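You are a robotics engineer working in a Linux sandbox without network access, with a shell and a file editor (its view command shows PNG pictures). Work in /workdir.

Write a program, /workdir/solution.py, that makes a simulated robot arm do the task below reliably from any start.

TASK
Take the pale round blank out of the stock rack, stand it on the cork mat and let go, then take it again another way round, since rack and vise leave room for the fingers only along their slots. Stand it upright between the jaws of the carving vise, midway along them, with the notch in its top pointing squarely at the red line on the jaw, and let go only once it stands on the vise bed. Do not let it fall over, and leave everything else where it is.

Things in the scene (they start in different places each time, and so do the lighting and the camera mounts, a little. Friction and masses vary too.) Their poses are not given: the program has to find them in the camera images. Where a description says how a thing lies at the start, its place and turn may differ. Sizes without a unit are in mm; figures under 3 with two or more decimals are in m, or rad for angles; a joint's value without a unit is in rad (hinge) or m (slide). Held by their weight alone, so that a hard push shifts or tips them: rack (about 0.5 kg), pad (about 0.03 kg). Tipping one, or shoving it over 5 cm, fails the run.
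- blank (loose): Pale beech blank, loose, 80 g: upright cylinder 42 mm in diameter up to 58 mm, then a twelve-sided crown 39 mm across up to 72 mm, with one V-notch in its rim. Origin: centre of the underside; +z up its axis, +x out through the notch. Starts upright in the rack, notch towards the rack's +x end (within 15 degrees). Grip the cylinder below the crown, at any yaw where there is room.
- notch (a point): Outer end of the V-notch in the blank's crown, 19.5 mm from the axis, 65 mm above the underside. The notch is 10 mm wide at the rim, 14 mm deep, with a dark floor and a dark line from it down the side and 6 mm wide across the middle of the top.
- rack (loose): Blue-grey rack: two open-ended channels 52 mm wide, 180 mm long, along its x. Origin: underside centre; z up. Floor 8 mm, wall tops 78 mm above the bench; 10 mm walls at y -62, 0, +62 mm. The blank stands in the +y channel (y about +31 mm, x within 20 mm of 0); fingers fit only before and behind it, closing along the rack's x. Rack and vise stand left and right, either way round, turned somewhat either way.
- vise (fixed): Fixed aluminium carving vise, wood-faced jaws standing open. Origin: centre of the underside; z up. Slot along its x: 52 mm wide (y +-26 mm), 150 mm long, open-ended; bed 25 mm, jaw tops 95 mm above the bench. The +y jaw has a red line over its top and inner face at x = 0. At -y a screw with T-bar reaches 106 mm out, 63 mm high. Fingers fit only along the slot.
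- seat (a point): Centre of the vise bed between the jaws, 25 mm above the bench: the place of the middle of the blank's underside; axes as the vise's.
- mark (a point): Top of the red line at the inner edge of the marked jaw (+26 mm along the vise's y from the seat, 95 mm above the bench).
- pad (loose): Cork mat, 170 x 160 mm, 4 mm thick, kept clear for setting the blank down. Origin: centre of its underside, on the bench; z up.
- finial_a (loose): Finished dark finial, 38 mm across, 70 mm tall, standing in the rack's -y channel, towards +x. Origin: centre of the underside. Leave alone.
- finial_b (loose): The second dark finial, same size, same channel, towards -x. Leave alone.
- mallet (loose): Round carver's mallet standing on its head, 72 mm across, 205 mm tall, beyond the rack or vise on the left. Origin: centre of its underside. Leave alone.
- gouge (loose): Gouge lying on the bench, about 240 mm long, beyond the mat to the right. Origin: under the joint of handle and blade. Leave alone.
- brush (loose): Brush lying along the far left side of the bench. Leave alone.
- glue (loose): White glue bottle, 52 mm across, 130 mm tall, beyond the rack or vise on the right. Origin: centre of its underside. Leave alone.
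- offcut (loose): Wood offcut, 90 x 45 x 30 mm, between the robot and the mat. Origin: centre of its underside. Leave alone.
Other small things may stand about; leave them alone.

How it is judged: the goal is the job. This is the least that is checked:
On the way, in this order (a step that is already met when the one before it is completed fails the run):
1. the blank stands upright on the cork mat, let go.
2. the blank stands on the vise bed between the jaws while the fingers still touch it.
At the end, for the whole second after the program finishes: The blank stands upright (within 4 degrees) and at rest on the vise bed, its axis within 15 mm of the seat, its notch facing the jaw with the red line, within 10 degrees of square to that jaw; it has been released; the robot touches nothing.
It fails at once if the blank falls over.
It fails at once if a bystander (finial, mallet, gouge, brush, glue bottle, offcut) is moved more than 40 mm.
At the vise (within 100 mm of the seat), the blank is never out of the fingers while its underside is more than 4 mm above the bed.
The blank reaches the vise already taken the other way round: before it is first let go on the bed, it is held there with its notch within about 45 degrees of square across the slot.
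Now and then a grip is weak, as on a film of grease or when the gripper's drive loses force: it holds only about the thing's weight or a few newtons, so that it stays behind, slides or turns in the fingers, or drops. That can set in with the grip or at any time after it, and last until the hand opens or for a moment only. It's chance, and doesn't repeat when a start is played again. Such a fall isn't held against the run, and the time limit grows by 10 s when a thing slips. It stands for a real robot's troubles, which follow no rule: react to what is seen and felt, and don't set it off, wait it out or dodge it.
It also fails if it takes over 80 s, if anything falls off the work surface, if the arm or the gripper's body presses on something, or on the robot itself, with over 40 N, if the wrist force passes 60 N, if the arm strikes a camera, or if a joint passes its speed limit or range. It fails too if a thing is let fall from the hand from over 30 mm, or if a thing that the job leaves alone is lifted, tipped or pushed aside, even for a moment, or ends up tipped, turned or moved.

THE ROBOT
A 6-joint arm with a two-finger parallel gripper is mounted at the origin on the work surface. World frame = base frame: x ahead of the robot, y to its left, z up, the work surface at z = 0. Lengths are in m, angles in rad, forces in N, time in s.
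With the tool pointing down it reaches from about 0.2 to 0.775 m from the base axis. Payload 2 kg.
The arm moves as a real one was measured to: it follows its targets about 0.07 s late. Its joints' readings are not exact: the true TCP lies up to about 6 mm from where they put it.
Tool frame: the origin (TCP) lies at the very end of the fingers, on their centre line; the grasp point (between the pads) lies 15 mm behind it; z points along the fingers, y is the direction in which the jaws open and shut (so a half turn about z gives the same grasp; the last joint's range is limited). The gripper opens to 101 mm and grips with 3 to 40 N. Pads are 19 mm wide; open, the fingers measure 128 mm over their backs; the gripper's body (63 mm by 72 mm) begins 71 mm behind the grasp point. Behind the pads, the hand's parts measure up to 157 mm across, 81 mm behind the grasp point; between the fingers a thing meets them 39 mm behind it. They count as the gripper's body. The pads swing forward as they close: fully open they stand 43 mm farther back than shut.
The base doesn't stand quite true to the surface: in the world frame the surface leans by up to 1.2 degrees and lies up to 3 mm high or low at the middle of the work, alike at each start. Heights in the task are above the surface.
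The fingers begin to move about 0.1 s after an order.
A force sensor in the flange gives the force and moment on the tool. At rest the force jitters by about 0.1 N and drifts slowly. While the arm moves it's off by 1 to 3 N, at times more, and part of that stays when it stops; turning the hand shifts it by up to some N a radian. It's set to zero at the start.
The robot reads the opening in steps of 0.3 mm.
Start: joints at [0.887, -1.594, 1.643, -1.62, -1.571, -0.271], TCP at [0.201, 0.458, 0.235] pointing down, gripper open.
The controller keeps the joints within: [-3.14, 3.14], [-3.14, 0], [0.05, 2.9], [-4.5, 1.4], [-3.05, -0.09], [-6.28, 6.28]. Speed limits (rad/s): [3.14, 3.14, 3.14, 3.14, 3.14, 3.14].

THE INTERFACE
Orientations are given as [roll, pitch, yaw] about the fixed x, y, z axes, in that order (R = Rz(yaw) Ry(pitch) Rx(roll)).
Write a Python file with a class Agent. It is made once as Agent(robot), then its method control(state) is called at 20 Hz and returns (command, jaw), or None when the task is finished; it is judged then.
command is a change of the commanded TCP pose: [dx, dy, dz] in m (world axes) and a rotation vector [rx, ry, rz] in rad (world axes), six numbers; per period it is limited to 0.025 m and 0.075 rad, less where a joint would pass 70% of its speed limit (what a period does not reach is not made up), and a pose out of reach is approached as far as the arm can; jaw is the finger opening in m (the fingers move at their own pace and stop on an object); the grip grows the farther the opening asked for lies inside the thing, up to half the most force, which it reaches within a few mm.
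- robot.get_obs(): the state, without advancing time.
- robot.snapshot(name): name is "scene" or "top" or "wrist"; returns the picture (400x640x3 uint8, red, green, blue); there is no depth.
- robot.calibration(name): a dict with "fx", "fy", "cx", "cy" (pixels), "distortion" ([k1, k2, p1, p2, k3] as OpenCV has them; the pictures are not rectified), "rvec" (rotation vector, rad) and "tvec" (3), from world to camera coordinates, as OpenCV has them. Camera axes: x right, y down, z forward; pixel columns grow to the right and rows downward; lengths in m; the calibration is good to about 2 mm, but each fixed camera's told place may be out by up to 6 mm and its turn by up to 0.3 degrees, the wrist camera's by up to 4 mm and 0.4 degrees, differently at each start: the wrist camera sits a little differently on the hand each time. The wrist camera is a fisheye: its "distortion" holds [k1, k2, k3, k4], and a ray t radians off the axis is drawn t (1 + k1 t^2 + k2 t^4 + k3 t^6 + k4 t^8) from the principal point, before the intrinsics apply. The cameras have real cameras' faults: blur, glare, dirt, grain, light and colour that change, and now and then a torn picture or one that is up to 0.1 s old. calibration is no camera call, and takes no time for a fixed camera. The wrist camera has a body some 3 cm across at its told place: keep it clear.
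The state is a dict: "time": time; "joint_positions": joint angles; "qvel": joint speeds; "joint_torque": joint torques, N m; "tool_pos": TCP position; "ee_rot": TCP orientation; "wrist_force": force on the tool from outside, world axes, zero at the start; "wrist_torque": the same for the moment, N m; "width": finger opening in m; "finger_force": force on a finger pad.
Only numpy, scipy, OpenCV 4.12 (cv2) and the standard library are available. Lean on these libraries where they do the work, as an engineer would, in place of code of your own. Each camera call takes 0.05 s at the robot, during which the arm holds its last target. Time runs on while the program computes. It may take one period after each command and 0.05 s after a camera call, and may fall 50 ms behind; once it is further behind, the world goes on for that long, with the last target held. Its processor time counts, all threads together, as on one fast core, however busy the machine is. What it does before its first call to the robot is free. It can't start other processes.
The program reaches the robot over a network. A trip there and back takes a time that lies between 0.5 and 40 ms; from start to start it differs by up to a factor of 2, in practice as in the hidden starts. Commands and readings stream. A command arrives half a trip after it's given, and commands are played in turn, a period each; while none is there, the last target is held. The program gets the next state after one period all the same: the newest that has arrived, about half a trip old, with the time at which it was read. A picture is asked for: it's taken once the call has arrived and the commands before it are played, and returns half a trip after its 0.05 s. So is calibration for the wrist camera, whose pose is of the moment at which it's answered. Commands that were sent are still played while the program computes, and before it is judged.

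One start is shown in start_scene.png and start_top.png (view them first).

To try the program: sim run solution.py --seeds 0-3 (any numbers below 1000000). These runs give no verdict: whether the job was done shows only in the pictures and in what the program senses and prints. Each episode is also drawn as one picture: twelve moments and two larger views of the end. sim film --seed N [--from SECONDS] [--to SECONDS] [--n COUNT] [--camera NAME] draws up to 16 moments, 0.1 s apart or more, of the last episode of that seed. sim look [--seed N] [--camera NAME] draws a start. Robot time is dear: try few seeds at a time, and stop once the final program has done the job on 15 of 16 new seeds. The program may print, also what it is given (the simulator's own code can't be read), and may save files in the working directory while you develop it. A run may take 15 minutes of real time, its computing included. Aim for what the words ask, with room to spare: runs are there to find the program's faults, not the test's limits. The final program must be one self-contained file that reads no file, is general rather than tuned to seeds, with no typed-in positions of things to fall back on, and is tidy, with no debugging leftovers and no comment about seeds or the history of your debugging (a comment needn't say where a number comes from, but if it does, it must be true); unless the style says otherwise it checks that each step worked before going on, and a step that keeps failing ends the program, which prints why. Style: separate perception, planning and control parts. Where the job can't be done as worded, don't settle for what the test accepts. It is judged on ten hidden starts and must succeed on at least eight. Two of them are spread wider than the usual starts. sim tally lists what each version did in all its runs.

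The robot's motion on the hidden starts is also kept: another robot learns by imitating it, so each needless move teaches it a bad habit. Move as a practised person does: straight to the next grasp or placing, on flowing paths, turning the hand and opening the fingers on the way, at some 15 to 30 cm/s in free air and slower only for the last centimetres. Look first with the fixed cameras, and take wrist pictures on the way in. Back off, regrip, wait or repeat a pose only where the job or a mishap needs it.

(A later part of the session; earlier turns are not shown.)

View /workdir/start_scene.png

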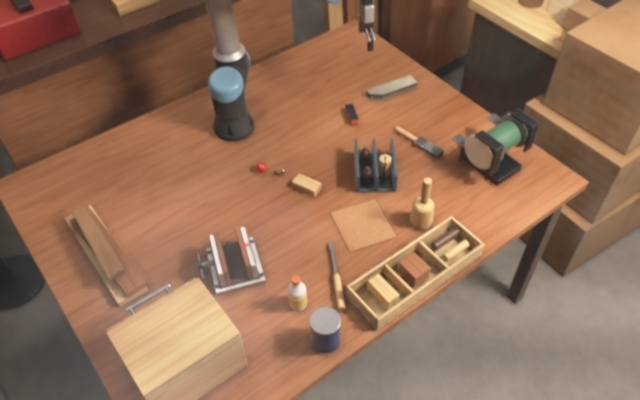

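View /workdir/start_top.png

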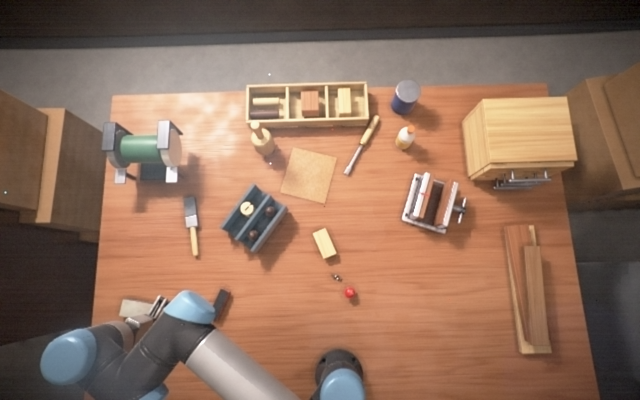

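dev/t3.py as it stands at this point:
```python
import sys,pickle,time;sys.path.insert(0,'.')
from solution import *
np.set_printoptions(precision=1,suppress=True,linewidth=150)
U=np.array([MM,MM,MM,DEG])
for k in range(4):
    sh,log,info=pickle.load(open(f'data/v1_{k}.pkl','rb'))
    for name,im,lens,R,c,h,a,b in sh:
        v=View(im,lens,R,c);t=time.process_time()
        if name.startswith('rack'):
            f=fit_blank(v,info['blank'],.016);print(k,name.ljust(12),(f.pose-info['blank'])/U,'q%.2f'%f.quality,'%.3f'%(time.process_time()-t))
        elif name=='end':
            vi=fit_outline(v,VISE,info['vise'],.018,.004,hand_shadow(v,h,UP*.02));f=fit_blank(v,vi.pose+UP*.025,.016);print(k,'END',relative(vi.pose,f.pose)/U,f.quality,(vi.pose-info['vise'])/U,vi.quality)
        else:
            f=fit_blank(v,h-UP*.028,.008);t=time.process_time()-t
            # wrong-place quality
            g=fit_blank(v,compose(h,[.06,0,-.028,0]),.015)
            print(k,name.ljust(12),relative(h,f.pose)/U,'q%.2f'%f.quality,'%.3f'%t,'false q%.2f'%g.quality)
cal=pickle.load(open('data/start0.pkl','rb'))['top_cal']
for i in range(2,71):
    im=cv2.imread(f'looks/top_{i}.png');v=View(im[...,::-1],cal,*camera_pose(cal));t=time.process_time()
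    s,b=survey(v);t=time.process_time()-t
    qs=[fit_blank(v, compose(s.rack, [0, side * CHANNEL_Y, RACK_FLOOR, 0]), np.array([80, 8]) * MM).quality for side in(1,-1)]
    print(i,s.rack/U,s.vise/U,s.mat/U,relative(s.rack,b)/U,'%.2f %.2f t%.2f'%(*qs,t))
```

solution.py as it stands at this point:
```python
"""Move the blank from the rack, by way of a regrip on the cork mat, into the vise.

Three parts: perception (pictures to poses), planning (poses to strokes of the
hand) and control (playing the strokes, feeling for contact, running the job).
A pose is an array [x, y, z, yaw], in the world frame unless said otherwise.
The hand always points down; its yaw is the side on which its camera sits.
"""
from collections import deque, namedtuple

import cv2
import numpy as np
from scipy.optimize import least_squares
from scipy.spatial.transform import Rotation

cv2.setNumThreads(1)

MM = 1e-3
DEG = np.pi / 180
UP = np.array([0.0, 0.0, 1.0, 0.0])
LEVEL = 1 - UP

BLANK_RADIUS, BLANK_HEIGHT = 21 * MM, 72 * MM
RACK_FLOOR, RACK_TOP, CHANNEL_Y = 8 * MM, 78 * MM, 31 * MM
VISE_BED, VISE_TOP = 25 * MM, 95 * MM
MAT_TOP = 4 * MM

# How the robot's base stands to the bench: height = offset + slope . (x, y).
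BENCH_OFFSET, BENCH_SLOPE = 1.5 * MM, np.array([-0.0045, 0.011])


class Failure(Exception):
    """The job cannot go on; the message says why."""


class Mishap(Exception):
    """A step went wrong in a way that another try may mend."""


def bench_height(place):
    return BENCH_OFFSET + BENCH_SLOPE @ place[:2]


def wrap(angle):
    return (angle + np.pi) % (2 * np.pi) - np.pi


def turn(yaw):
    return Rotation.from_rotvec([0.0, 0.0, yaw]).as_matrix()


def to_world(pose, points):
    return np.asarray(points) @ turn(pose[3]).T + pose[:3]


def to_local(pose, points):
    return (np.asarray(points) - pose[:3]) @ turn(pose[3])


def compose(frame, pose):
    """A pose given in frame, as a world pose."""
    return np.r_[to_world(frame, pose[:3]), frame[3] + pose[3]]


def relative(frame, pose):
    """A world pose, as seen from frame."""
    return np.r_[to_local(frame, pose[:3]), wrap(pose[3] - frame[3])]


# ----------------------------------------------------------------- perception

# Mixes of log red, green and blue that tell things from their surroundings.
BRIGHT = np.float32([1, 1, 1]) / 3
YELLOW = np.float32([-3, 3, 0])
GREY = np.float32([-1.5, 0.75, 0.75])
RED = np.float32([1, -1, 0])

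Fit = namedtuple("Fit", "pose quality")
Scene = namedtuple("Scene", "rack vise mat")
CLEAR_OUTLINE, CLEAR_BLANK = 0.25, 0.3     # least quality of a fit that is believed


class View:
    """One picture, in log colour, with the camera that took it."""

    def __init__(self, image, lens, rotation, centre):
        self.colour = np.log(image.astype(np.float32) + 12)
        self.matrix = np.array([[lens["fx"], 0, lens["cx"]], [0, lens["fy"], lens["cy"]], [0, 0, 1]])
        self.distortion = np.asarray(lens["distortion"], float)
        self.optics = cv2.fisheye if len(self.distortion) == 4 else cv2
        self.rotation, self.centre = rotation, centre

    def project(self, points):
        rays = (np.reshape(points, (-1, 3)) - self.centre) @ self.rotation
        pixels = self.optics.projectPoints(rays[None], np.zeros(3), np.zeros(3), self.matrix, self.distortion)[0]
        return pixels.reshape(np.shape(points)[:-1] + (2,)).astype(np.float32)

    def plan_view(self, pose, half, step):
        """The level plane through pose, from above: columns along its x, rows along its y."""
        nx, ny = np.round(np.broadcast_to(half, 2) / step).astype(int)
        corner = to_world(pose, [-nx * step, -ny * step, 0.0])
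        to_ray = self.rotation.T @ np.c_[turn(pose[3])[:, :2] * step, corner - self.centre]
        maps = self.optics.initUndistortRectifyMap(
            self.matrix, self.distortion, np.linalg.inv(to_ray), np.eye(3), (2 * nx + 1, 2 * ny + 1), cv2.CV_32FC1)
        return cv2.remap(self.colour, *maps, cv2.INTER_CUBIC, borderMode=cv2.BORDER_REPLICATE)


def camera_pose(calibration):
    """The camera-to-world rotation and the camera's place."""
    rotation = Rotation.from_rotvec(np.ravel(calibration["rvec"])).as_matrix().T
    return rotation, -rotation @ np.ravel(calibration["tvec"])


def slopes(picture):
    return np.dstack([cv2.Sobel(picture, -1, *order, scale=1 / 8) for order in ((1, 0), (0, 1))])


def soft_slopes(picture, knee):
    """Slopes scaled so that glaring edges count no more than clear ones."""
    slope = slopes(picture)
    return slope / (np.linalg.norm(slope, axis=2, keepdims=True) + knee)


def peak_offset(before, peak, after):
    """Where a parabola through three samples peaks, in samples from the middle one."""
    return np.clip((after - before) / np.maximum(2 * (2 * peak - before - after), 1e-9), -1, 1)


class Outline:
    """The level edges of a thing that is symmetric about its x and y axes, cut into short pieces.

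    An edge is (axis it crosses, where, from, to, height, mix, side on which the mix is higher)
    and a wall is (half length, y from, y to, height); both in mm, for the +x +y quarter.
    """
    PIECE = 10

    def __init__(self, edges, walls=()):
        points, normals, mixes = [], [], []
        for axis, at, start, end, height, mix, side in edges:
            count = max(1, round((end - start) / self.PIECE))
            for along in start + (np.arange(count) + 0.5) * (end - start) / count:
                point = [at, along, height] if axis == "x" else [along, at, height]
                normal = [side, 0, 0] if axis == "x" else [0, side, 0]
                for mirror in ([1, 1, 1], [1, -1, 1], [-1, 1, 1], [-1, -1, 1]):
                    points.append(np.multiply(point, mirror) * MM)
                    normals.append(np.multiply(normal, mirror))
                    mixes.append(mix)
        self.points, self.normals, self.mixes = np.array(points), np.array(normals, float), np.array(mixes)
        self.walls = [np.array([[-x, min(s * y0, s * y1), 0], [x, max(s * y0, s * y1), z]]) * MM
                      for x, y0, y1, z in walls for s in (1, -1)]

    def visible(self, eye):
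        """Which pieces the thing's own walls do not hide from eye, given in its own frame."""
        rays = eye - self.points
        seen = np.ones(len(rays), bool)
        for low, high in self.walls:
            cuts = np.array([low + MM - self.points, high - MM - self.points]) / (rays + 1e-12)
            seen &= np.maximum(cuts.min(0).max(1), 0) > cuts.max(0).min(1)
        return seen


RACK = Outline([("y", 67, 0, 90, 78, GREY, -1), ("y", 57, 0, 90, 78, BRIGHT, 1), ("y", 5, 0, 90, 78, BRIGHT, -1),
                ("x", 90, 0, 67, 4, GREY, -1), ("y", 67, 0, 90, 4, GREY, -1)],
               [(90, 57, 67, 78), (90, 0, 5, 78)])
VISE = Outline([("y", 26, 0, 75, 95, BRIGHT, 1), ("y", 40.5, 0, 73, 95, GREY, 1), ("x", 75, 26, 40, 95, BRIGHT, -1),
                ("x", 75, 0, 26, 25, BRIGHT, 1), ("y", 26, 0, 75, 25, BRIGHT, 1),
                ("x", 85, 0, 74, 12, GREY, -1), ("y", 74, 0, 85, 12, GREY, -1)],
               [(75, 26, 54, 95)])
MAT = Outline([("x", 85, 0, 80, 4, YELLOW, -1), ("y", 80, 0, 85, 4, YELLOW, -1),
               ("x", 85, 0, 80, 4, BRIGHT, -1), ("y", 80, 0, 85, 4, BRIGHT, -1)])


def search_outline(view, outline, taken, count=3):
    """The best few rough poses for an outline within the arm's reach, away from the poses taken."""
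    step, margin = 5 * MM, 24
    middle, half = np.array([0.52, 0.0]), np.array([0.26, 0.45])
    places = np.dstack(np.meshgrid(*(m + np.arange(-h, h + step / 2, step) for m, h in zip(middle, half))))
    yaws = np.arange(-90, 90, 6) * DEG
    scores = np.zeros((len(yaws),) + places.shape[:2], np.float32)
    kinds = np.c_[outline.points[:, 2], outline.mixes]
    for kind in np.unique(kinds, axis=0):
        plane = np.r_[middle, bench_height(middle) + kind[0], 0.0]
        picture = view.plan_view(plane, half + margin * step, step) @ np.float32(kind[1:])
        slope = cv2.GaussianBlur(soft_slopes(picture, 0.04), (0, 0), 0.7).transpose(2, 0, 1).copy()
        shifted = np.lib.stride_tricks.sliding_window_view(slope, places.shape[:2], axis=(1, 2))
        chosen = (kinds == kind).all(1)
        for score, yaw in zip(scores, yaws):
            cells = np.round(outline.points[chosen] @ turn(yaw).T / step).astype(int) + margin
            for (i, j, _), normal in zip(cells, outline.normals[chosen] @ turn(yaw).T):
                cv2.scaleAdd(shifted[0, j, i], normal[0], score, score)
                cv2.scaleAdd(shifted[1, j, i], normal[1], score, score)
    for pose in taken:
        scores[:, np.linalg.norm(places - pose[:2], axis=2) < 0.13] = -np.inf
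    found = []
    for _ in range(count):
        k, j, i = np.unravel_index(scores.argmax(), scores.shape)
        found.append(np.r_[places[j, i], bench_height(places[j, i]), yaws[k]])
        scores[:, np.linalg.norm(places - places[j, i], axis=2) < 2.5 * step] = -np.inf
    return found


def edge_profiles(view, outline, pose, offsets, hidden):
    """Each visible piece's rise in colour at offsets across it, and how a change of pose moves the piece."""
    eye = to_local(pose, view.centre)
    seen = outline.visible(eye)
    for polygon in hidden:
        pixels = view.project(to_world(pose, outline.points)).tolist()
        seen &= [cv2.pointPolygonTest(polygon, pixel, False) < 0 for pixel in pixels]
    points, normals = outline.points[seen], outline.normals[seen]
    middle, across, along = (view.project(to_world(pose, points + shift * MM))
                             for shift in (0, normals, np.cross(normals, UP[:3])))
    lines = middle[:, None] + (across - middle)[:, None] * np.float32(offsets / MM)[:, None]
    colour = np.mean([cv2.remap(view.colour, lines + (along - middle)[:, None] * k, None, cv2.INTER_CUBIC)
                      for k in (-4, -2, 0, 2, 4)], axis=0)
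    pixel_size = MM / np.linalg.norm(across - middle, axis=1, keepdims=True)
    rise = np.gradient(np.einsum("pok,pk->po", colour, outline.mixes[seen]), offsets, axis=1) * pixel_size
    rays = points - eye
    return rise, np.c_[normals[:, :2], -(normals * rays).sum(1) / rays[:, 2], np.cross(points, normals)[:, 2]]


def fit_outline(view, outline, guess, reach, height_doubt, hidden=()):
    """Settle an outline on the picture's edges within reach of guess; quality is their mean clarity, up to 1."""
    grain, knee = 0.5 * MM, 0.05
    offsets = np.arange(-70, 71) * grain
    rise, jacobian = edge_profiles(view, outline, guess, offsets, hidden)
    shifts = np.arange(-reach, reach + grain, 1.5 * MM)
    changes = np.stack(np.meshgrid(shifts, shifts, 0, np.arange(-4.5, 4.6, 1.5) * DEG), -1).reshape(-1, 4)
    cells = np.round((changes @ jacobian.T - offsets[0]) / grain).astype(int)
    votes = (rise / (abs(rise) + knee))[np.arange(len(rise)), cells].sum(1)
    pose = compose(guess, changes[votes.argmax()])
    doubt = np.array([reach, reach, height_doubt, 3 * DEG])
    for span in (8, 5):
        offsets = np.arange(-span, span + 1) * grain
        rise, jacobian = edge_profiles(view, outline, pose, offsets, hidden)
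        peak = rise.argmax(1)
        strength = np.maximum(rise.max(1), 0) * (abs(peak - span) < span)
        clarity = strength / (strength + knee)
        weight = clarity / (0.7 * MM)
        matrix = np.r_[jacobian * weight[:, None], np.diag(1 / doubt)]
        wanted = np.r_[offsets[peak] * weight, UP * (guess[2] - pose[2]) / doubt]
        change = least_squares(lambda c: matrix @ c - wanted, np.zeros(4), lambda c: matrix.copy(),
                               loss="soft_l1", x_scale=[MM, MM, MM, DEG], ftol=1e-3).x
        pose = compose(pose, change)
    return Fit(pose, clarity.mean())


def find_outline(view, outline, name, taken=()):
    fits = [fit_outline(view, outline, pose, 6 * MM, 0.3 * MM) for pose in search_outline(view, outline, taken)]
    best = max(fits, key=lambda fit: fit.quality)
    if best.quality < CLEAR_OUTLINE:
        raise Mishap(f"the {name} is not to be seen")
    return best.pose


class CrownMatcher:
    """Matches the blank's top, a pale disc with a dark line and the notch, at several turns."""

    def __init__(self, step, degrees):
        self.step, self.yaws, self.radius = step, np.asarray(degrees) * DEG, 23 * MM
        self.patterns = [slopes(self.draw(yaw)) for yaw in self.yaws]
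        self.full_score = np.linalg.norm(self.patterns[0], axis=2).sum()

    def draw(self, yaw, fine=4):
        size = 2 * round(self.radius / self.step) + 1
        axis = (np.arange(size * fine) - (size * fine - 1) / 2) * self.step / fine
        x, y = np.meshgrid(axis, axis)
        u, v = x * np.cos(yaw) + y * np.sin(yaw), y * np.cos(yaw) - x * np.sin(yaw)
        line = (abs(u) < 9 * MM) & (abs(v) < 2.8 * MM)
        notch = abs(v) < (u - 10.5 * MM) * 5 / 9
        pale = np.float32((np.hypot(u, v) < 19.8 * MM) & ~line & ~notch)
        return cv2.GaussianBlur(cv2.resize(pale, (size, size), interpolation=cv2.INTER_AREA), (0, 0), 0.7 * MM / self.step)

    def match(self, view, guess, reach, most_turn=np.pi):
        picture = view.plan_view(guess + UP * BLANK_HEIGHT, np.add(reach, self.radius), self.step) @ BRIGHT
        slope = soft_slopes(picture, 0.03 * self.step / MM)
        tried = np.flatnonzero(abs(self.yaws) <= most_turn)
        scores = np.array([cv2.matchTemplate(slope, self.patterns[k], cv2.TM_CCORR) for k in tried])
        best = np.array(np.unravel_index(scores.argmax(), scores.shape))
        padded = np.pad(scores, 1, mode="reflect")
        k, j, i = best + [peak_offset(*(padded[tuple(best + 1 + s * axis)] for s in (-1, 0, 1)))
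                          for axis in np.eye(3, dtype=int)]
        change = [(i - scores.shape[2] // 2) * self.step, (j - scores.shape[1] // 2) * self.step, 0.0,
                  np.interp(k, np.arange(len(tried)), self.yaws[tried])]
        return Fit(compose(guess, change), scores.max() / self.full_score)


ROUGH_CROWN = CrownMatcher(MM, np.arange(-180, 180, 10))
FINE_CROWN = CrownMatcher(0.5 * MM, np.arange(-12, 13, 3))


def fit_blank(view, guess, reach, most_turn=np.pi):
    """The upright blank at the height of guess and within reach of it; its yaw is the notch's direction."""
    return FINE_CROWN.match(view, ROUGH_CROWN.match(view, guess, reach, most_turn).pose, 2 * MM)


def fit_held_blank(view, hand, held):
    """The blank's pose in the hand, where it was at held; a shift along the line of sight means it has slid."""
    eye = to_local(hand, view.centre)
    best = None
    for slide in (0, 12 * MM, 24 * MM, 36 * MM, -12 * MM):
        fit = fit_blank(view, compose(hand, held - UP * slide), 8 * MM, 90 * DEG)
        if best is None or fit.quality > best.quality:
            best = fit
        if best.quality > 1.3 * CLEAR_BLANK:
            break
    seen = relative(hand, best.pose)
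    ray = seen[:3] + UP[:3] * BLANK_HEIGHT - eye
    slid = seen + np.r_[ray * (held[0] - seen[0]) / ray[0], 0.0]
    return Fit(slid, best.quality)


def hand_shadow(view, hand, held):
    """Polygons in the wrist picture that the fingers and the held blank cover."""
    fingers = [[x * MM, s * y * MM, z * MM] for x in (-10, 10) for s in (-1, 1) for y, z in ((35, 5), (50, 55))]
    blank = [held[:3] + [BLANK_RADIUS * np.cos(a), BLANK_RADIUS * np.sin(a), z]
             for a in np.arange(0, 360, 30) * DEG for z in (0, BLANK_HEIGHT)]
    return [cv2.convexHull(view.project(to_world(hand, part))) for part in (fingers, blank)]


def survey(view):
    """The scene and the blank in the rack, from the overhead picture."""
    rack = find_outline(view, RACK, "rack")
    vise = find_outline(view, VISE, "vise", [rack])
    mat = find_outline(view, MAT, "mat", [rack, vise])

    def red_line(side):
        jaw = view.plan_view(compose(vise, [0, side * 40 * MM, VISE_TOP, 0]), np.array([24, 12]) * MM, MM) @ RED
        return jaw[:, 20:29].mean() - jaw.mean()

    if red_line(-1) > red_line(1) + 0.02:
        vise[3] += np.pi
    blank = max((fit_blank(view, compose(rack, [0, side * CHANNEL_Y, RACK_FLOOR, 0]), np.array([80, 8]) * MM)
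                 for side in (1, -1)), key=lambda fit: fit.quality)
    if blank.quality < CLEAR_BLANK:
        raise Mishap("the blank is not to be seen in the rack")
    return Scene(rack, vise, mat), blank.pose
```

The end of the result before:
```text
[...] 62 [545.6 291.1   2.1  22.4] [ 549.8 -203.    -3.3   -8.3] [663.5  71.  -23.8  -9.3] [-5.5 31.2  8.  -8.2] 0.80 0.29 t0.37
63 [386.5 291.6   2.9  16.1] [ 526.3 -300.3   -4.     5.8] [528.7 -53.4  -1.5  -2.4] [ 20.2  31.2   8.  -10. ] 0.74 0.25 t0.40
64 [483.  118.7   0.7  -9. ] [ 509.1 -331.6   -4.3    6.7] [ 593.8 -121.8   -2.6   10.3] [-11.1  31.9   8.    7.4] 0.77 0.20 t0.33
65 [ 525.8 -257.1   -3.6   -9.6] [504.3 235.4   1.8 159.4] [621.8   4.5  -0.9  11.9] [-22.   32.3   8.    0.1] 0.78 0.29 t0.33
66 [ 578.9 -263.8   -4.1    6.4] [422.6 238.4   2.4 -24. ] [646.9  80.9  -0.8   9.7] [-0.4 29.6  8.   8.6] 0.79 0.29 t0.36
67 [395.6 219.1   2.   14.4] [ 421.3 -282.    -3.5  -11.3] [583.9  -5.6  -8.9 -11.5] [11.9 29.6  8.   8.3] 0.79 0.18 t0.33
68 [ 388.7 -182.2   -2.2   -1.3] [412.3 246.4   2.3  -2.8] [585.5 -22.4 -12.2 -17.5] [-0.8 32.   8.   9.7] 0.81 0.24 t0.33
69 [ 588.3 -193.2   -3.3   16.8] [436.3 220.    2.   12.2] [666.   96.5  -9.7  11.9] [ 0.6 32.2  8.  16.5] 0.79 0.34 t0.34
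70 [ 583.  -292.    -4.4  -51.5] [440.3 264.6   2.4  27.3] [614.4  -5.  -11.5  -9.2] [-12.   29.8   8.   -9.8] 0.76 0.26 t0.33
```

```bash
cd /workdir; python3 - <<'E'
s=open('solution.py').read()
a=s.index("def edge_profiles");b=s.index("class CrownMatcher")
s=s[:a]+'''def edge_profiles(view, outline, pose, offsets, hidden):
    """Each visible piece's rise in colour at offsets across it, and how a change of x, y, yaw moves the piece."""
    seen = outline.visible(to_local(pose, view.centre))
    for polygon in hidden:
        pixels = view.project(to_world(pose, outline.points)).tolist()
        seen &= [cv2.pointPolygonTest(polygon, pixel, False) < 0 for pixel in pixels]
    points, normals = outline.points[seen], outline.normals[seen]
    middle, across, along = (view.project(to_world(pose, points + shift * MM))
                             for shift in (0, normals, np.cross(normals, UP[:3])))
    lines = middle[:, None] + (across - middle)[:, None] * np.float32(offsets / MM)[:, None]
    colour = np.mean([cv2.remap(view.colour, lines + (along - middle)[:, None] * k, None, cv2.INTER_CUBIC)
                      for k in (-4, -2, 0, 2, 4)], axis=0)
    pixel_size = MM / np.linalg.norm(across - middle, axis=1, keepdims=True)
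    rise = np.gradient(np.einsum("pok,pk->po", colour, outline.mixes[seen]), offsets, axis=1) * pixel_size
    return rise, np.c_[normals[:, :2], np.cross(points, normals)[:, 2]]


def fit_outline(view, outline, guess, reach, hidden=()):
    """Settle an outline on the picture's edges within reach of guess; quality is their mean clarity, up to 1."""
    grain, knee = 0.5 * MM, 0.06

    def moved(pose, change):
        return compose(pose, np.insert(change, 2, 0.0))

    offsets = np.arange(-70, 71) * grain
    rise, jacobian = edge_profiles(view, outline, guess, offsets, hidden)
    shifts = np.arange(-reach, reach + grain, 1.5 * MM)
    changes = np.stack(np.meshgrid(shifts, shifts, np.arange(-4.5, 4.6, 1.5) * DEG), -1).reshape(-1, 3)
    cells = np.round((changes @ jacobian.T - offsets[0]) / grain).astype(int)
    votes = (rise / (abs(rise) + knee))[np.arange(len(rise)), cells].sum(1)
    pose = moved(guess, changes[votes.argmax()])
    scale = np.array([MM, MM, 0.5 * DEG])
    for span in (8, 5):
        offsets = np.arange(-span, span + 1) * grain
        rise, jacobian = edge_profiles(view, outline, pose, offsets, hidden)
        clarity = rise / (abs(rise) + knee)
        peak = rise.argmax(1)
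        weight = np.maximum(clarity.max(1), 0) * (abs(peak - span) < span) / (0.7 * MM)
        matrix = np.r_[jacobian * scale * weight[:, None], 0.2 * np.eye(3)]
        wanted = np.r_[offsets[peak] * weight, np.zeros(3)]
        change = least_squares(lambda c: matrix @ c - wanted, np.zeros(3), loss="soft_l1", ftol=1e-3).x
        pose = moved(pose, change * scale)
    return Fit(pose, clarity[:, span].mean())


def find_outline(view, outline, name, taken=()):
    fits = [fit_outline(view, outline, pose, 15 * MM) for pose in search_outline(view, outline, taken)]
    best = max(fits, key=lambda fit: fit.quality)
    if best.quality < CLEAR_OUTLINE:
        raise Mishap(f"the {name} is not to be seen")
    return best.pose


'''+s[b:]
s=s.replace('''        pale = np.float32((np.hypot(u, v) < 19.8 * MM) & ~line & ~notch)
''','''        disc = np.hypot(u, v) < 19.8 * MM
        pale = np.float32(disc * (1 - 2.5 * line - 1.5 * notch))
''').replace('soft_slopes(picture, 0.03 * self.step / MM)','soft_slopes(picture, 0.05 * self.step / MM)')
s=s.replace('''        return jaw[:, 20:29].mean() - jaw.mean()

    if red_line(-1) > red_line(1) + 0.02:''','''        return jaw[:, 12:37].mean(0).max() - np.median(jaw.mean(0))

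    if red_line(-1) > 2 * red_line(1) + 0.02:''')
open('solution.py','w').write(s)
s=open('dev/t3.py').read()
s=s.replace(".018,.004,",".018,").replace("    print(i,s.rack/U","""    qo=[fit_outline(v,o,p,.003).quality for o,p in zip((RACK,VISE,MAT),s)]
    def red_line(side):
        jaw = v.plan_view(compose(s.vise, [0, side * 40 * MM, VISE_TOP, 0]), np.array([24, 12]) * MM, MM) @ RED
        return jaw[:, 12:37].mean(0).max() - np.median(jaw.mean(0))
    print(i,'%.2f %.2f %.2f red %.2f %.2f'%(*qo,red_line(1),red_line(-1)),s.rack/U""")
open('dev/t3.py','w').write(s)
E
OPENBLAS_NUM_THREADS=1 python3 dev/t3.py
```

```text
0 rack_moving  [-9.5  1.1  0.  -4.9] q0.26 0.045
0 rack         [-9.1  2.4  0.  -0.5] q0.42 0.041
0 pre1         [ -1.1  -0.5 -28.   99.8] q0.25 0.034 false q0.14
0 held1        [  0.1  -1.3 -28.  102.1] q0.40 0.033 false q0.15
0 carry1       [ -0.1  -1.2 -28.  102.1] q0.37 0.033 false q0.13
0 onmat        [  0.2  -1.5 -28.  101.7] q0.50 0.033 false q0.14
0 free         [  0.2  -1.3 -28.  102.2] q0.40 0.033 false q0.15
0 pre2         [  -1.7    0.7  -28.  -178.8] q0.48 0.032 false q0.12
0 held2        [  -1.2   -1.1  -28.  -178.7] q0.47 0.034 false q0.15
0 vise_moving  [  -1.3   -1.   -28.  -178.9] q0.41 0.033 false q0.23
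0 vise         [  -1.6   -0.9  -28.  -178.1] q0.41 0.035 false q0.22
0 vise2        [  -1.6   -1.   -28.  -177.9] q0.42 0.038 false q0.19
0 seated       [  -1.4   -1.   -28.  -178. ] q0.47 0.035 false q0.21
0 released     [  -1.2   -1.   -28.  -178.3] q0.44 0.045 false q0.20
0 END [ 0.3 -0.1 25.  91.3] 0.51261425 [-8.  -2.6  0.   1.4] 0.58274275
1 rack_moving  [-2.8 -0.4  0.  -3.3] q0.74 0.052
1 rack         [-2.5 -0.   0.  -0.4] q0.73 0.050
1 pre1         [ -0.4   0.1 -28.   89.5] q0.64 0.046 false q0.19
1 held1        [ -0.1  -0.4 -28.   90.1] q0.57 0.048 false q0.16
1 carry1       [ -0.3  -0.4 -28.   88.7] q0.73 0.047 false q0.13
1 onmat        [ -0.   -0.3 -28.   88.9] q0.66 0.046 false q0.19
1 free         [  0.7  -0.5 -28.   89.4] q0.73 0.039 false q0.22
1 pre2         [   0.8   -0.3  -28.  -179.6] q0.58 0.040 false q0.16
1 held2        [   1.2   -0.   -28.  -179.6] q0.56 0.041 false q0.20
1 vise_moving  [   1.3    0.   -28.  -179.9] q0.69 0.037 false q0.27
1 vise         [  1.2   0.  -28.  179.3] q0.67 0.036 false q0.28
1 vise2        [  1.2   0.  -28.  179.4] q0.66 0.040 false q0.27
1 seated       [  1.4  -0.1 -28.  179.6] q0.72 0.041 false q0.28
1 released     [  2.4  -0.5 -28.  179.5] q0.72 0.041 false q0.31
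1 END [-0.9  0.1 25.  89.5] 0.76469314 [-4.8  1.7  0.   1.4] 0.5553391
2 rack_moving  [-11.6  -1.8   0.   -1.6] q0.79 0.049
2 rack         [-9.9 -1.9  0.  -0.1] q0.74 0.048
2 pre1         [ -0.3   0.5 -28.   -6. ] q0.65 0.042 false q0.13
2 held1        [  0.1  -0.4 -28.   -6.2] q0.66 0.049 false q0.13
2 carry1       [  0.3  -0.4 -28.   -6.9] q0.62 0.037 false q0.15
2 onmat        [  0.2  -0.4 -28.   -7.2] q0.56 0.044 false q0.18
2 free         [ -0.7  -0.1 -28.   -6.4] q0.49 0.046 false q0.17
2 pre2         [ -1.8  -0.7 -28.  177.5] q0.30 0.043 false q0.18
2 held2        [ -1.4  -0.6 -28.    0.8] q0.39 0.049 false q0.18
2 vise_moving  [ -1.6  -0.6 -28.  177.9] q0.61 0.048 false q0.24
2 vise         [ -1.7  -0.6 -28.  178.6] q0.63 0.045 false q0.28
2 vise2        [ -1.7  -0.6 -28.  178.7] q0.63 0.040 false q0.24
2 seated       [ -1.6  -0.6 -28.  178.6] q0.62 0.033 false q0.25
2 released     [ -1.2   0.3 -28.  178.9] q0.64 0.032 false q0.24
2 END [-0.2  2.1 25.  88.9] 0.78807867 [-12.1   0.4   0.    0.8] 0.6108187
3 rack_moving  [  4.2 -11.7   0.   -2. ] q0.81 0.041
3 rack         [  5.4 -11.4   0.   -0.4] q0.78 0.040
3 pre1         [  0.3   0.1 -28.   83.9] q0.73 0.033 false q0.15
3 held1        [  0.8   3.1 -28.   85.8] q0.76 0.032 false q0.15
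3 carry1       [  0.9   3.1 -28.   86.2] q0.67 0.033 false q0.17
3 onmat        [  1.1   3.2 -28.   83.8] q0.51 0.031 false q0.23
3 free         [  1.4   2.7 -28.   83.2] q0.47 0.033 false q0.22
3 pre2         [  -0.5    4.6  -28.  -179.4] q0.62 0.032 false q0.20
3 held2        [  -0.2    2.9  -28.  -179.4] q0.65 0.032 false q0.18
3 vise_moving  [   0.1    3.2  -28.  -179.8] q0.67 0.038 false q0.31
3 vise         [   0.2    3.1  -28.  -179.6] q0.58 0.034 false q0.22
3 vise2        [   0.2    3.1  -28.  -179.3] q0.58 0.035 false q0.17
3 seated       [   0.1    3.   -28.  -179.4] q0.70 0.035 false q0.43
3 released     [   1.1    2.2  -28.  -179.4] q0.72 0.036 false q0.41
3 END [-1.8  1.6 25.  90.7] 0.77129203 [ 3.4 -8.4  0.   0.9] 0.67694026
2 0.74 0.61 0.54 red 0.18 0.00 [465.8 147.3   1.1  -1.8] [ 588.5 -304.    -4.5   16. ] [501.1 -72.6  -1.6   3.9] [ 41.3  30.9   8.  -99. ] 0.70 0.29 t0.39
3 0.74 0.53 0.53 red 0.15 0.01 [414.9 235.3   2.2 -21.8] [ 564.3 -313.2   -4.5    1.7] [627.2 -15.7  -1.5  10.1] [-14.2  29.4   8.    0.1] 0.69 0.28 t0.48
4 0.54 0.71 0.42 red 0.18 0.01 [ 528.  -355.9   -4.7  -11.7] [571.7 281.8   2.  -31. ] [586.4 -38.   -1.5  83.3] [-4.3 30.6  8.   0.2] 0.70 0.27 t0.55
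5 0.63 0.58 0.64 red 0.16 0.00 [601.5 214.    1.2  -6.9] [ 532.5 -335.    -4.6   -7.2] [639.5  17.3  -1.2   9.9] [20.6 30.8  8.   0.2] 0.64 0.20 t0.52
6 0.72 0.75 0.56 red 0.21 0.01 [582.5 266.9   1.8  32.2] [ 436.9 -313.4   -4.   -26.4] [ 621.1 -114.1   -2.6   14.1] [-9.6 30.4  8.   9.3] 0.70 0.30 t0.57
7 0.66 0.74 0.62 red 0.18 0.00 [ 431.1 -380.2   -4.7  -45. ] [546.7 296.    2.4 -14.9] [690.6  25.6  -1.3  -1.5] [-13.7  32.3   8.   15.9] 0.68 0.36 t0.54
8 0.58 0.74 0.68 red 0.18 0.00 [ 541.4 -231.5   -3.4   -1.1] [367.4 299.5   3.2  20.5] [484.1  18.6  -0.5 -13. ] [-4.8 29.4  8.  -8.3] 0.69 0.25 t0.54
9 0.62 0.71 0.69 red 0.16 0.00 [448.4 267.3   2.5  42.5] [ 592.8 -271.4   -4.2   17.1] [516.2 -92.7  -1.8  14.2] [ -2.5  31.    8.  -13.6] 0.55 0.24 t0.54
10 0.62 0.69 0.72 red 0.19 0.01 [ 454.6 -171.4   -2.5   41.2] [648.5 287.7   1.8 -22.4] [636.7  46.6  -0.9  -2.1] [11.4 31.9  8.   7.1] 0.70 0.29 t0.57
11 0.51 0.42 0.35 red 0.02 0.00 [ 452.3 -170.3   -2.5  -41.3] [384.  299.9   3.1 -31.3] [535.   45.9  -0.3  80.6] [ 2.1 29.4  8.   6.5] 0.49 0.11 t0.37
12 0.75 0.64 0.79 red 0.18 0.01 [426.5 179.7   1.6  -3.3] [ 599.6 -243.5   -3.8  -15.2] [684.9 138.3  -0.  -12.3] [ 13.5  29.1   8.  -11.8] 0.69 0.23 t0.43
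13 0.59 0.59 0.61 red 0.10 0.01 [ 490.8 -294.9   -3.9  -35.5] [591.7 338.8   2.6  14.3] [580.6  81.2  -0.3  -6.1] [-8.6 29.1  8.  -2.7] 0.68 0.25 t0.43
14 0.66 0.57 0.71 red 0.10 0.00 [ 392.7 -309.8   -3.7  -57.6] [664.3 268.9   1.5  17.5] [554.8 -45.2  -1.5 -18.2] [ 9.7 31.1  8.  12.2] 0.69 0.27 t0.42
15 0.64 0.69 0.39 red 0.17 0.00 [ 523.7 -305.    -4.3    1.3] [529.5 312.3   2.6 -29.6] [603.8  34.2  -0.8 -84.7] [14.  31.2  8.   2.6] 0.70 0.27 t0.38
16 0.66 0.73 0.52 red 0.19 0.00 [533.3 268.    2.1  32.8] [ 498.1 -354.7   -4.6  -14.7] [604.8 -63.8  -1.9  70.8] [ 10.6  29.3   8.  -10.4] 0.67 0.20 t0.37
17 0.63 0.70 0.72 red 0.19 0.00 [ 479.8 -175.2   -2.6    5.5] [555.1 185.4   1.   -9.9] [693.1 -36.2  -2.   11.8] [-24.7  29.4   8.  -12.1] 0.71 0.30 t0.42
18 0.64 0.65 0.35 red 0.17 0.01 [445.3 281.4   2.7   4.9] [ 514.5 -278.9   -3.8  -26.6] [682.2  33.3  -1.2 -78.4] [-2.9 28.8  8.  -6.2] 0.61 0.27 t0.41
19 0.73 0.74 0.43 red 0.19 0.00 [491.4 202.5   1.6 -29.6] [ 525.4 -195.3   -3.    16.5] [576.   -8.3  -1.1  80.4] [ 9.4 28.9  8.   8.5] 0.69 0.26 t0.39
20 0.65 0.67 0.63 red 0.17 0.00 [ 553.3 -345.8   -4.8  -23.4] [386.2 176.5   1.7   4.4] [617.6  -7.6  -1.4  -8.2] [-0.5 29.2  8.  -8.3] 0.67 0.22 t0.36
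21 0.62 0.76 0.68 red 0.23 0.00 [ 556.5 -240.2   -3.5    1.7] [385.5 102.    0.9 -15.5] [602.7  10.7  -1.2  -1. ] [11.8 29.9  8.  17. ] 0.68 0.26 t0.39
22 0.76 0.71 0.70 red 0.17 0.01 [585.1 214.9   1.3   7.6] [ 505.1 -296.6   -4.     6.8] [586.2 -46.6  -1.6 -15.8] [17.7 30.5  8.   2.3] 0.66 0.23 t0.36
23 0.61 0.69 0.67 red 0.16 0.00 [ 479.2 -233.8   -3.1   -1.6] [527.4 327.5   2.7 -24.4] [588.5  61.6  -0.5  11.3] [ 1.4 29.5  8.  -9.3] 0.71 0.27 t0.36
24 0.75 0.67 0.73 red 0.18 0.00 [579.1 280.4   2.1  -3.3] [ 556.6 -308.5   -4.3   -1.6] [680.   90.3  -0.6 -18. ] [19.3 31.5  8.  13.6] 0.70 0.32 t0.36
25 0.60 0.67 0.37 red 0.19 0.00 [ 585.1 -255.2   -3.9    6.7] [446.9 270.6   2.5  -9.5] [656.  102.   -0.3 -91.4] [ -2.4  30.8   8.  -80. ] 0.66 0.28 t0.36
26 0.67 0.65 0.60 red 0.22 0.00 [463.7 317.2   2.9  36.5] [ 432.2 -179.    -2.3    7.7] [625.1  -4.   -1.4 -17.1] [16.3 31.7  8.  -7.5] 0.69 0.24 t0.36
27 0.74 0.72 0.68 red 0.20 0.00 [505.  255.5   2.1  -2.6] [ 464.1 -199.8   -2.9  -11.9] [676.2  54.   -0.9   6.9] [22.4 30.   8.  11.9] 0.69 0.27 t0.36
28 0.60 0.66 0.56 red 0.17 0.00 [ 451.4 -240.1   -3.1   44. ] [557.4 338.2   2.8 -32.9] [571.  -37.1  -1.4 -21.1] [11.3 30.4  8.  13.5] 0.70 0.28 t0.37
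29 0.68 0.80 0.73 red 0.20 0.01 [ 425.1 -342.6   -4.1   -1.9] [615.7 317.8   2.2 -20.5] [571.5 -74.6  -1.9   1.8] [-16.   32.    8.   18.2] 0.70 0.31 t0.45
30 0.65 0.74 0.68 red 0.18 0.00 [ 485.3 -233.1   -3.4  -29.1] [581.5 197.4   1.1   3.8] [566.9   3.   -1.   -3.7] [ 2.2 30.   8.  13.3] 0.69 0.29 t0.38
31 0.71 0.52 0.54 red 0.19 0.02 [584.1 200.2   1.1 -28.1] [ 416.5 -320.1   -4.     3.4] [632.   -5.2  -1.4  11.5] [-9.1 30.6  8.   7.5] 0.67 0.28 t0.36
32 0.61 0.62 0.67 red 0.13 0.00 [ 640.2 -280.6   -4.3  -10.1] [425.2 126.4   1.   -9.1] [717.2  82.5  -0.8  13.9] [-8.8 32.3  8.   9.9] 0.66 0.19 t0.38
33 0.69 0.72 0.69 red 0.19 0.00 [ 449.2 -311.3   -3.7  -51.8] [656.8 264.    1.4 -13.6] [566.3  39.2  -0.6 -14.5] [-4.8 30.3  8.  -1.2] 0.67 0.22 t0.38
34 0.67 0.77 0.40 red 0.20 0.00 [ 463.3 -184.9   -2.6   10.6] [564.6 338.4   2.7   9.7] [542.3  18.1  -0.7  -8.3] [21.  31.7  8.   8.1] 0.71 0.25 t0.45
35 0.68 0.72 0.69 red 0.19 0.00 [ 481.5 -209.3   -2.9    5.4] [452.4 304.8   2.8  24.7] [573.6  52.4  -0.5  -7.4] [-8.3 31.1  8.  -3.7] 0.69 0.27 t0.40
36 0.62 0.70 0.72 red 0.18 0.00 [ 633.1 -279.8   -4.4   33.4] [429.1 197.2   1.8   1.7] [553.2 -81.2  -1.9   9.3] [-14.5  30.8   8.    8.2] 0.66 0.23 t0.43
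37 0.70 0.69 0.64 red 0.18 0.00 [456.  118.6   0.8 -21.8] [ 509.7 -355.6   -4.7   12.3] [ 550.6 -140.5   -2.5    9.6] [-17.8  32.1   8.   -7.7] 0.58 0.18 t0.38
38 0.60 0.74 0.58 red 0.22 0.00 [ 482.8 -351.8   -4.4  -24.8] [427.4 185.6   1.7   5.2] [701.6   4.8  -1.6 -15.4] [-5.3 28.9  8.   9. ] 0.69 0.29 t0.36
39 0.68 0.61 0.44 red 0.14 0.01 [447.8 270.1   2.5 -17.9] [ 521.  -253.5   -3.6   -8.3] [647.8  -4.2  -1.5  11.9] [ 8.4 31.8  8.  -9.4] 0.70 0.21 t0.46
40 0.69 0.75 0.62 red 0.17 0.00 [513.5 188.4   1.4 -30.1] [ 560.  -315.4   -4.5  -27. ] [611.1 -41.5  -1.7  -6.8] [10.6 29.9  8.   2.7] 0.66 0.26 t0.40
41 0.59 0.51 0.62 red 0.09 0.00 [ 624.  -193.1   -3.4   -8.3] [596.2 348.7   2.7  17. ] [566.  113.6   0.2  13.2] [ 2.6 31.3  8.  -3.2] 0.67 0.19 t0.36
42 0.65 0.67 0.65 red 0.20 0.00 [ 445.4 -326.1   -4.1   19.3] [422.5 258.3   2.4  16.6] [642.6  92.4  -0.4  14.9] [-1.6 30.5  8.   8.9] 0.67 0.29 t0.37
43 0.65 0.74 0.72 red 0.19 0.00 [ 481.8 -225.3   -3.   -31.1] [418.3 289.6   2.8  15.4] [658.8  65.9  -0.8  12.9] [-4.5 32.2  8.  -6.7] 0.70 0.25 t0.35
44 0.58 0.60 0.53 red 0.14 0.00 [ 537.2 -234.5   -3.6  -14.8] [446.9 245.6   2.3  28.4] [578.2 -49.9  -1.7  -8.5] [ 0.7 32.4  8.  13.6] 0.68 0.24 t0.36
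45 0.70 0.72 0.74 red 0.20 0.00 [ 551.4 -272.8   -3.9    6.2] [617.2 143.7   0.3 -14.1] [533.3 -41.6  -1.3 -11.1] [-7.6 31.6  8.   1.4] 0.68 0.23 t0.35
46 0.60 0.70 0.71 red 0.15 0.01 [ 582.4 -344.9   -4.9   -8.9] [591.3 183.6   0.9   6.3] [649.4 -39.4  -1.9   3.6] [ 3.9 31.2  8.  11.2] 0.66 0.25 t0.38
47 0.61 0.70 0.68 red 0.17 0.00 [ 554.9 -187.8   -3.1    6.6] [518.4 188.    1.3  25.7] [670.4  25.5  -1.3  13.7] [ 4.5 30.4  8.  87.2] 0.69 0.24 t0.36
48 0.65 0.72 0.63 red 0.21 0.01 [ 409.1 -221.3   -2.7   -1.8] [493.1 305.8   2.8 -12.9] [ 669.3 -171.2   -3.4  -15.9] [18.7 28.   8.  -4.1] 0.70 0.23 t0.35
49 0.60 0.74 0.51 red 0.20 0.00 [ 409.6 -184.6   -2.2  -49.1] [386.5 237.2   2.4 -21.5] [543.9   1.8  -0.9   4.9] [ 6.5 30.   8.   7.9] 0.70 0.30 t0.35
50 0.65 0.71 0.70 red 0.19 0.01 [ 456.1 -240.    -3.1    4.1] [519.1 253.3   2.   24.7] [600.4  10.7  -1.1 -11.3] [ 4.9 27.9  8.   1. ] 0.68 0.27 t0.36
51 0.70 0.76 0.72 red 0.18 0.00 [529.5 262.2   1.9 -38.7] [ 443.7 -300.7   -3.8  -26.9] [539.  -91.6  -1.9   5.6] [-4.  32.7  8.  -7.8] 0.68 0.33 t0.35
52 0.77 0.65 0.74 red 0.20 0.01 [495.1 227.4   1.6 -32.7] [ 408.  -287.5   -3.4  -23.6] [ 646.5 -100.5   -2.5    6.4] [ 13.   31.7   8.  -11.8] 0.68 0.27 t0.51
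53 0.72 0.67 0.68 red 0.16 0.00 [435.9 304.7   2.9  -4.5] [ 551.2 -219.1   -3.4    6.3] [610.4 -10.3  -1.4  -6.4] [  7.3  26.9   8.  179. ] 0.68 0.24 t0.47
54 0.72 0.55 0.77 red 0.15 0.00 [591.3 330.9   2.3 -38.4] [ 429.8 -185.7   -2.5    3.6] [636.2 -29.8  -1.7  -8.4] [ 10.9  30.    8.  -12.1] 0.47 0.31 t0.53
55 0.69 0.68 0.68 red 0.18 0.00 [587.2 187.    0.9   5.5] [ 527.7 -214.8   -3.2  -15.7] [589.8 -20.6  -1.4  -7.1] [ -1.5  29.8   8.  -14.3] 0.68 0.25 t0.54
56 0.56 0.69 0.46 red 0.08 0.00 [ 491.4 -315.1   -4.2  -10.5] [534.  274.7   2.1  13. ] [595.5  57.8  -0.6   3.7] [-17.1  28.6   8.   13. ] 0.54 0.28 t0.38
57 0.60 0.69 0.78 red 0.17 0.00 [ 552.4 -252.    -3.8    1.7] [623.1 139.7   0.2 -12. ] [564.4 -70.   -1.8  -2.2] [-9.7 29.4  8.  15.2] 0.68 0.26 t0.35
58 0.54 0.72 0.45 red 0.20 0.00 [ 499.  -280.1   -3.7  -48. ] [416.6 199.1   1.7 -14.9] [638.2  57.7  -0.7  62.4] [10.3 27.7  8.  -9.4] 0.70 0.25 t0.36
59 0.65 0.53 0.74 red 0.18 0.01 [517.5 222.3   1.6   3.7] [ 451.9 -284.3   -3.7   -5.5] [575.1 -51.4  -1.6  13. ] [ 16.7  32.4   8.  -95.5] 0.64 0.11 t0.36
60 0.64 0.60 0.48 red 0.11 0.00 [ 527.4 -300.7   -4.2   24. ] [531.1 259.9   1.9   1.8] [658.7  30.   -1.1  11.6] [ 2.2 29.5  8.  -6.8] 0.68 0.24 t0.37
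61 0.70 0.71 0.56 red 0.18 0.00 [408.9 321.8   3.2  19.7] [ 514.3 -230.4   -3.3   10.8] [532.2   0.8  -1.  -12.5] [ 3.  31.1  8.   2.5] 0.70 0.26 t0.36
62 0.71 0.68 0.57 red 0.19 0.00 [546.3 291.5   2.3  22.4] [ 549.8 -202.8   -3.3   -8.3] [656.8  71.4  -0.7  -8.8] [-6.3 30.9  8.  -7.9] 0.69 0.25 t0.36
63 0.77 0.64 0.73 red 0.21 0.01 [386.1 291.5   3.   16.3] [ 526.1 -300.3   -4.2    6. ] [528.7 -53.4  -1.6  -2.4] [21.2 30.9  8.  -9.7] 0.64 0.25 t0.36
64 0.71 0.71 0.68 red 0.21 0.00 [481.7 118.9   0.7  -9.2] [ 509.  -331.9   -4.4    6.7] [ 593.7 -121.8   -2.5   10.3] [-9.8 31.8  8.   7.5] 0.66 0.19 t0.36
65 0.68 0.64 0.71 red 0.21 0.03 [ 525.7 -257.2   -3.5   -9.6] [517.  230.4   1.7 -20.9] [621.9   4.4  -1.2  11.9] [-21.6  32.3   8.    0.2] 0.68 0.33 t0.36
66 0.65 0.71 0.72 red 0.15 0.00 [ 578.3 -263.8   -4.     6.4] [422.7 238.5   2.3 -24.2] [646.8  81.   -0.5   9.7] [ 0.1 29.3  8.   8.6] 0.68 0.31 t0.36
67 0.72 0.74 0.66 red 0.20 0.01 [394.1 218.7   2.2  14.6] [ 421.4 -282.1   -3.6  -11.2] [582.2  -5.5  -1.2 -11.6] [13.6 29.4  8.   8.4] 0.69 0.22 t0.36
68 0.69 0.71 0.50 red 0.16 0.01 [ 388.8 -182.1   -2.2   -1.2] [412.  246.4   2.5  -3.1] [584.  -22.4  -1.3 -17.5] [-0.8 31.8  8.   9.6] 0.70 0.29 t0.46
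69 0.67 0.69 0.68 red 0.18 0.02 [ 584.8 -194.2   -3.3   16.7] [436.2 220.    2.   12.1] [663.5  95.4  -0.4  12.2] [ 4.  32.2  8.  16.5] 0.67 0.35 t0.48
70 0.70 0.75 0.67 red 0.16 0.00 [ 581.6 -290.6   -4.1  -51.5] [440.2 264.5   2.4  27.4] [611.7  -4.7  -1.3  -9.3] [-9.7 29.9  8.  -9.6] 0.66 0.21 t0.48
```

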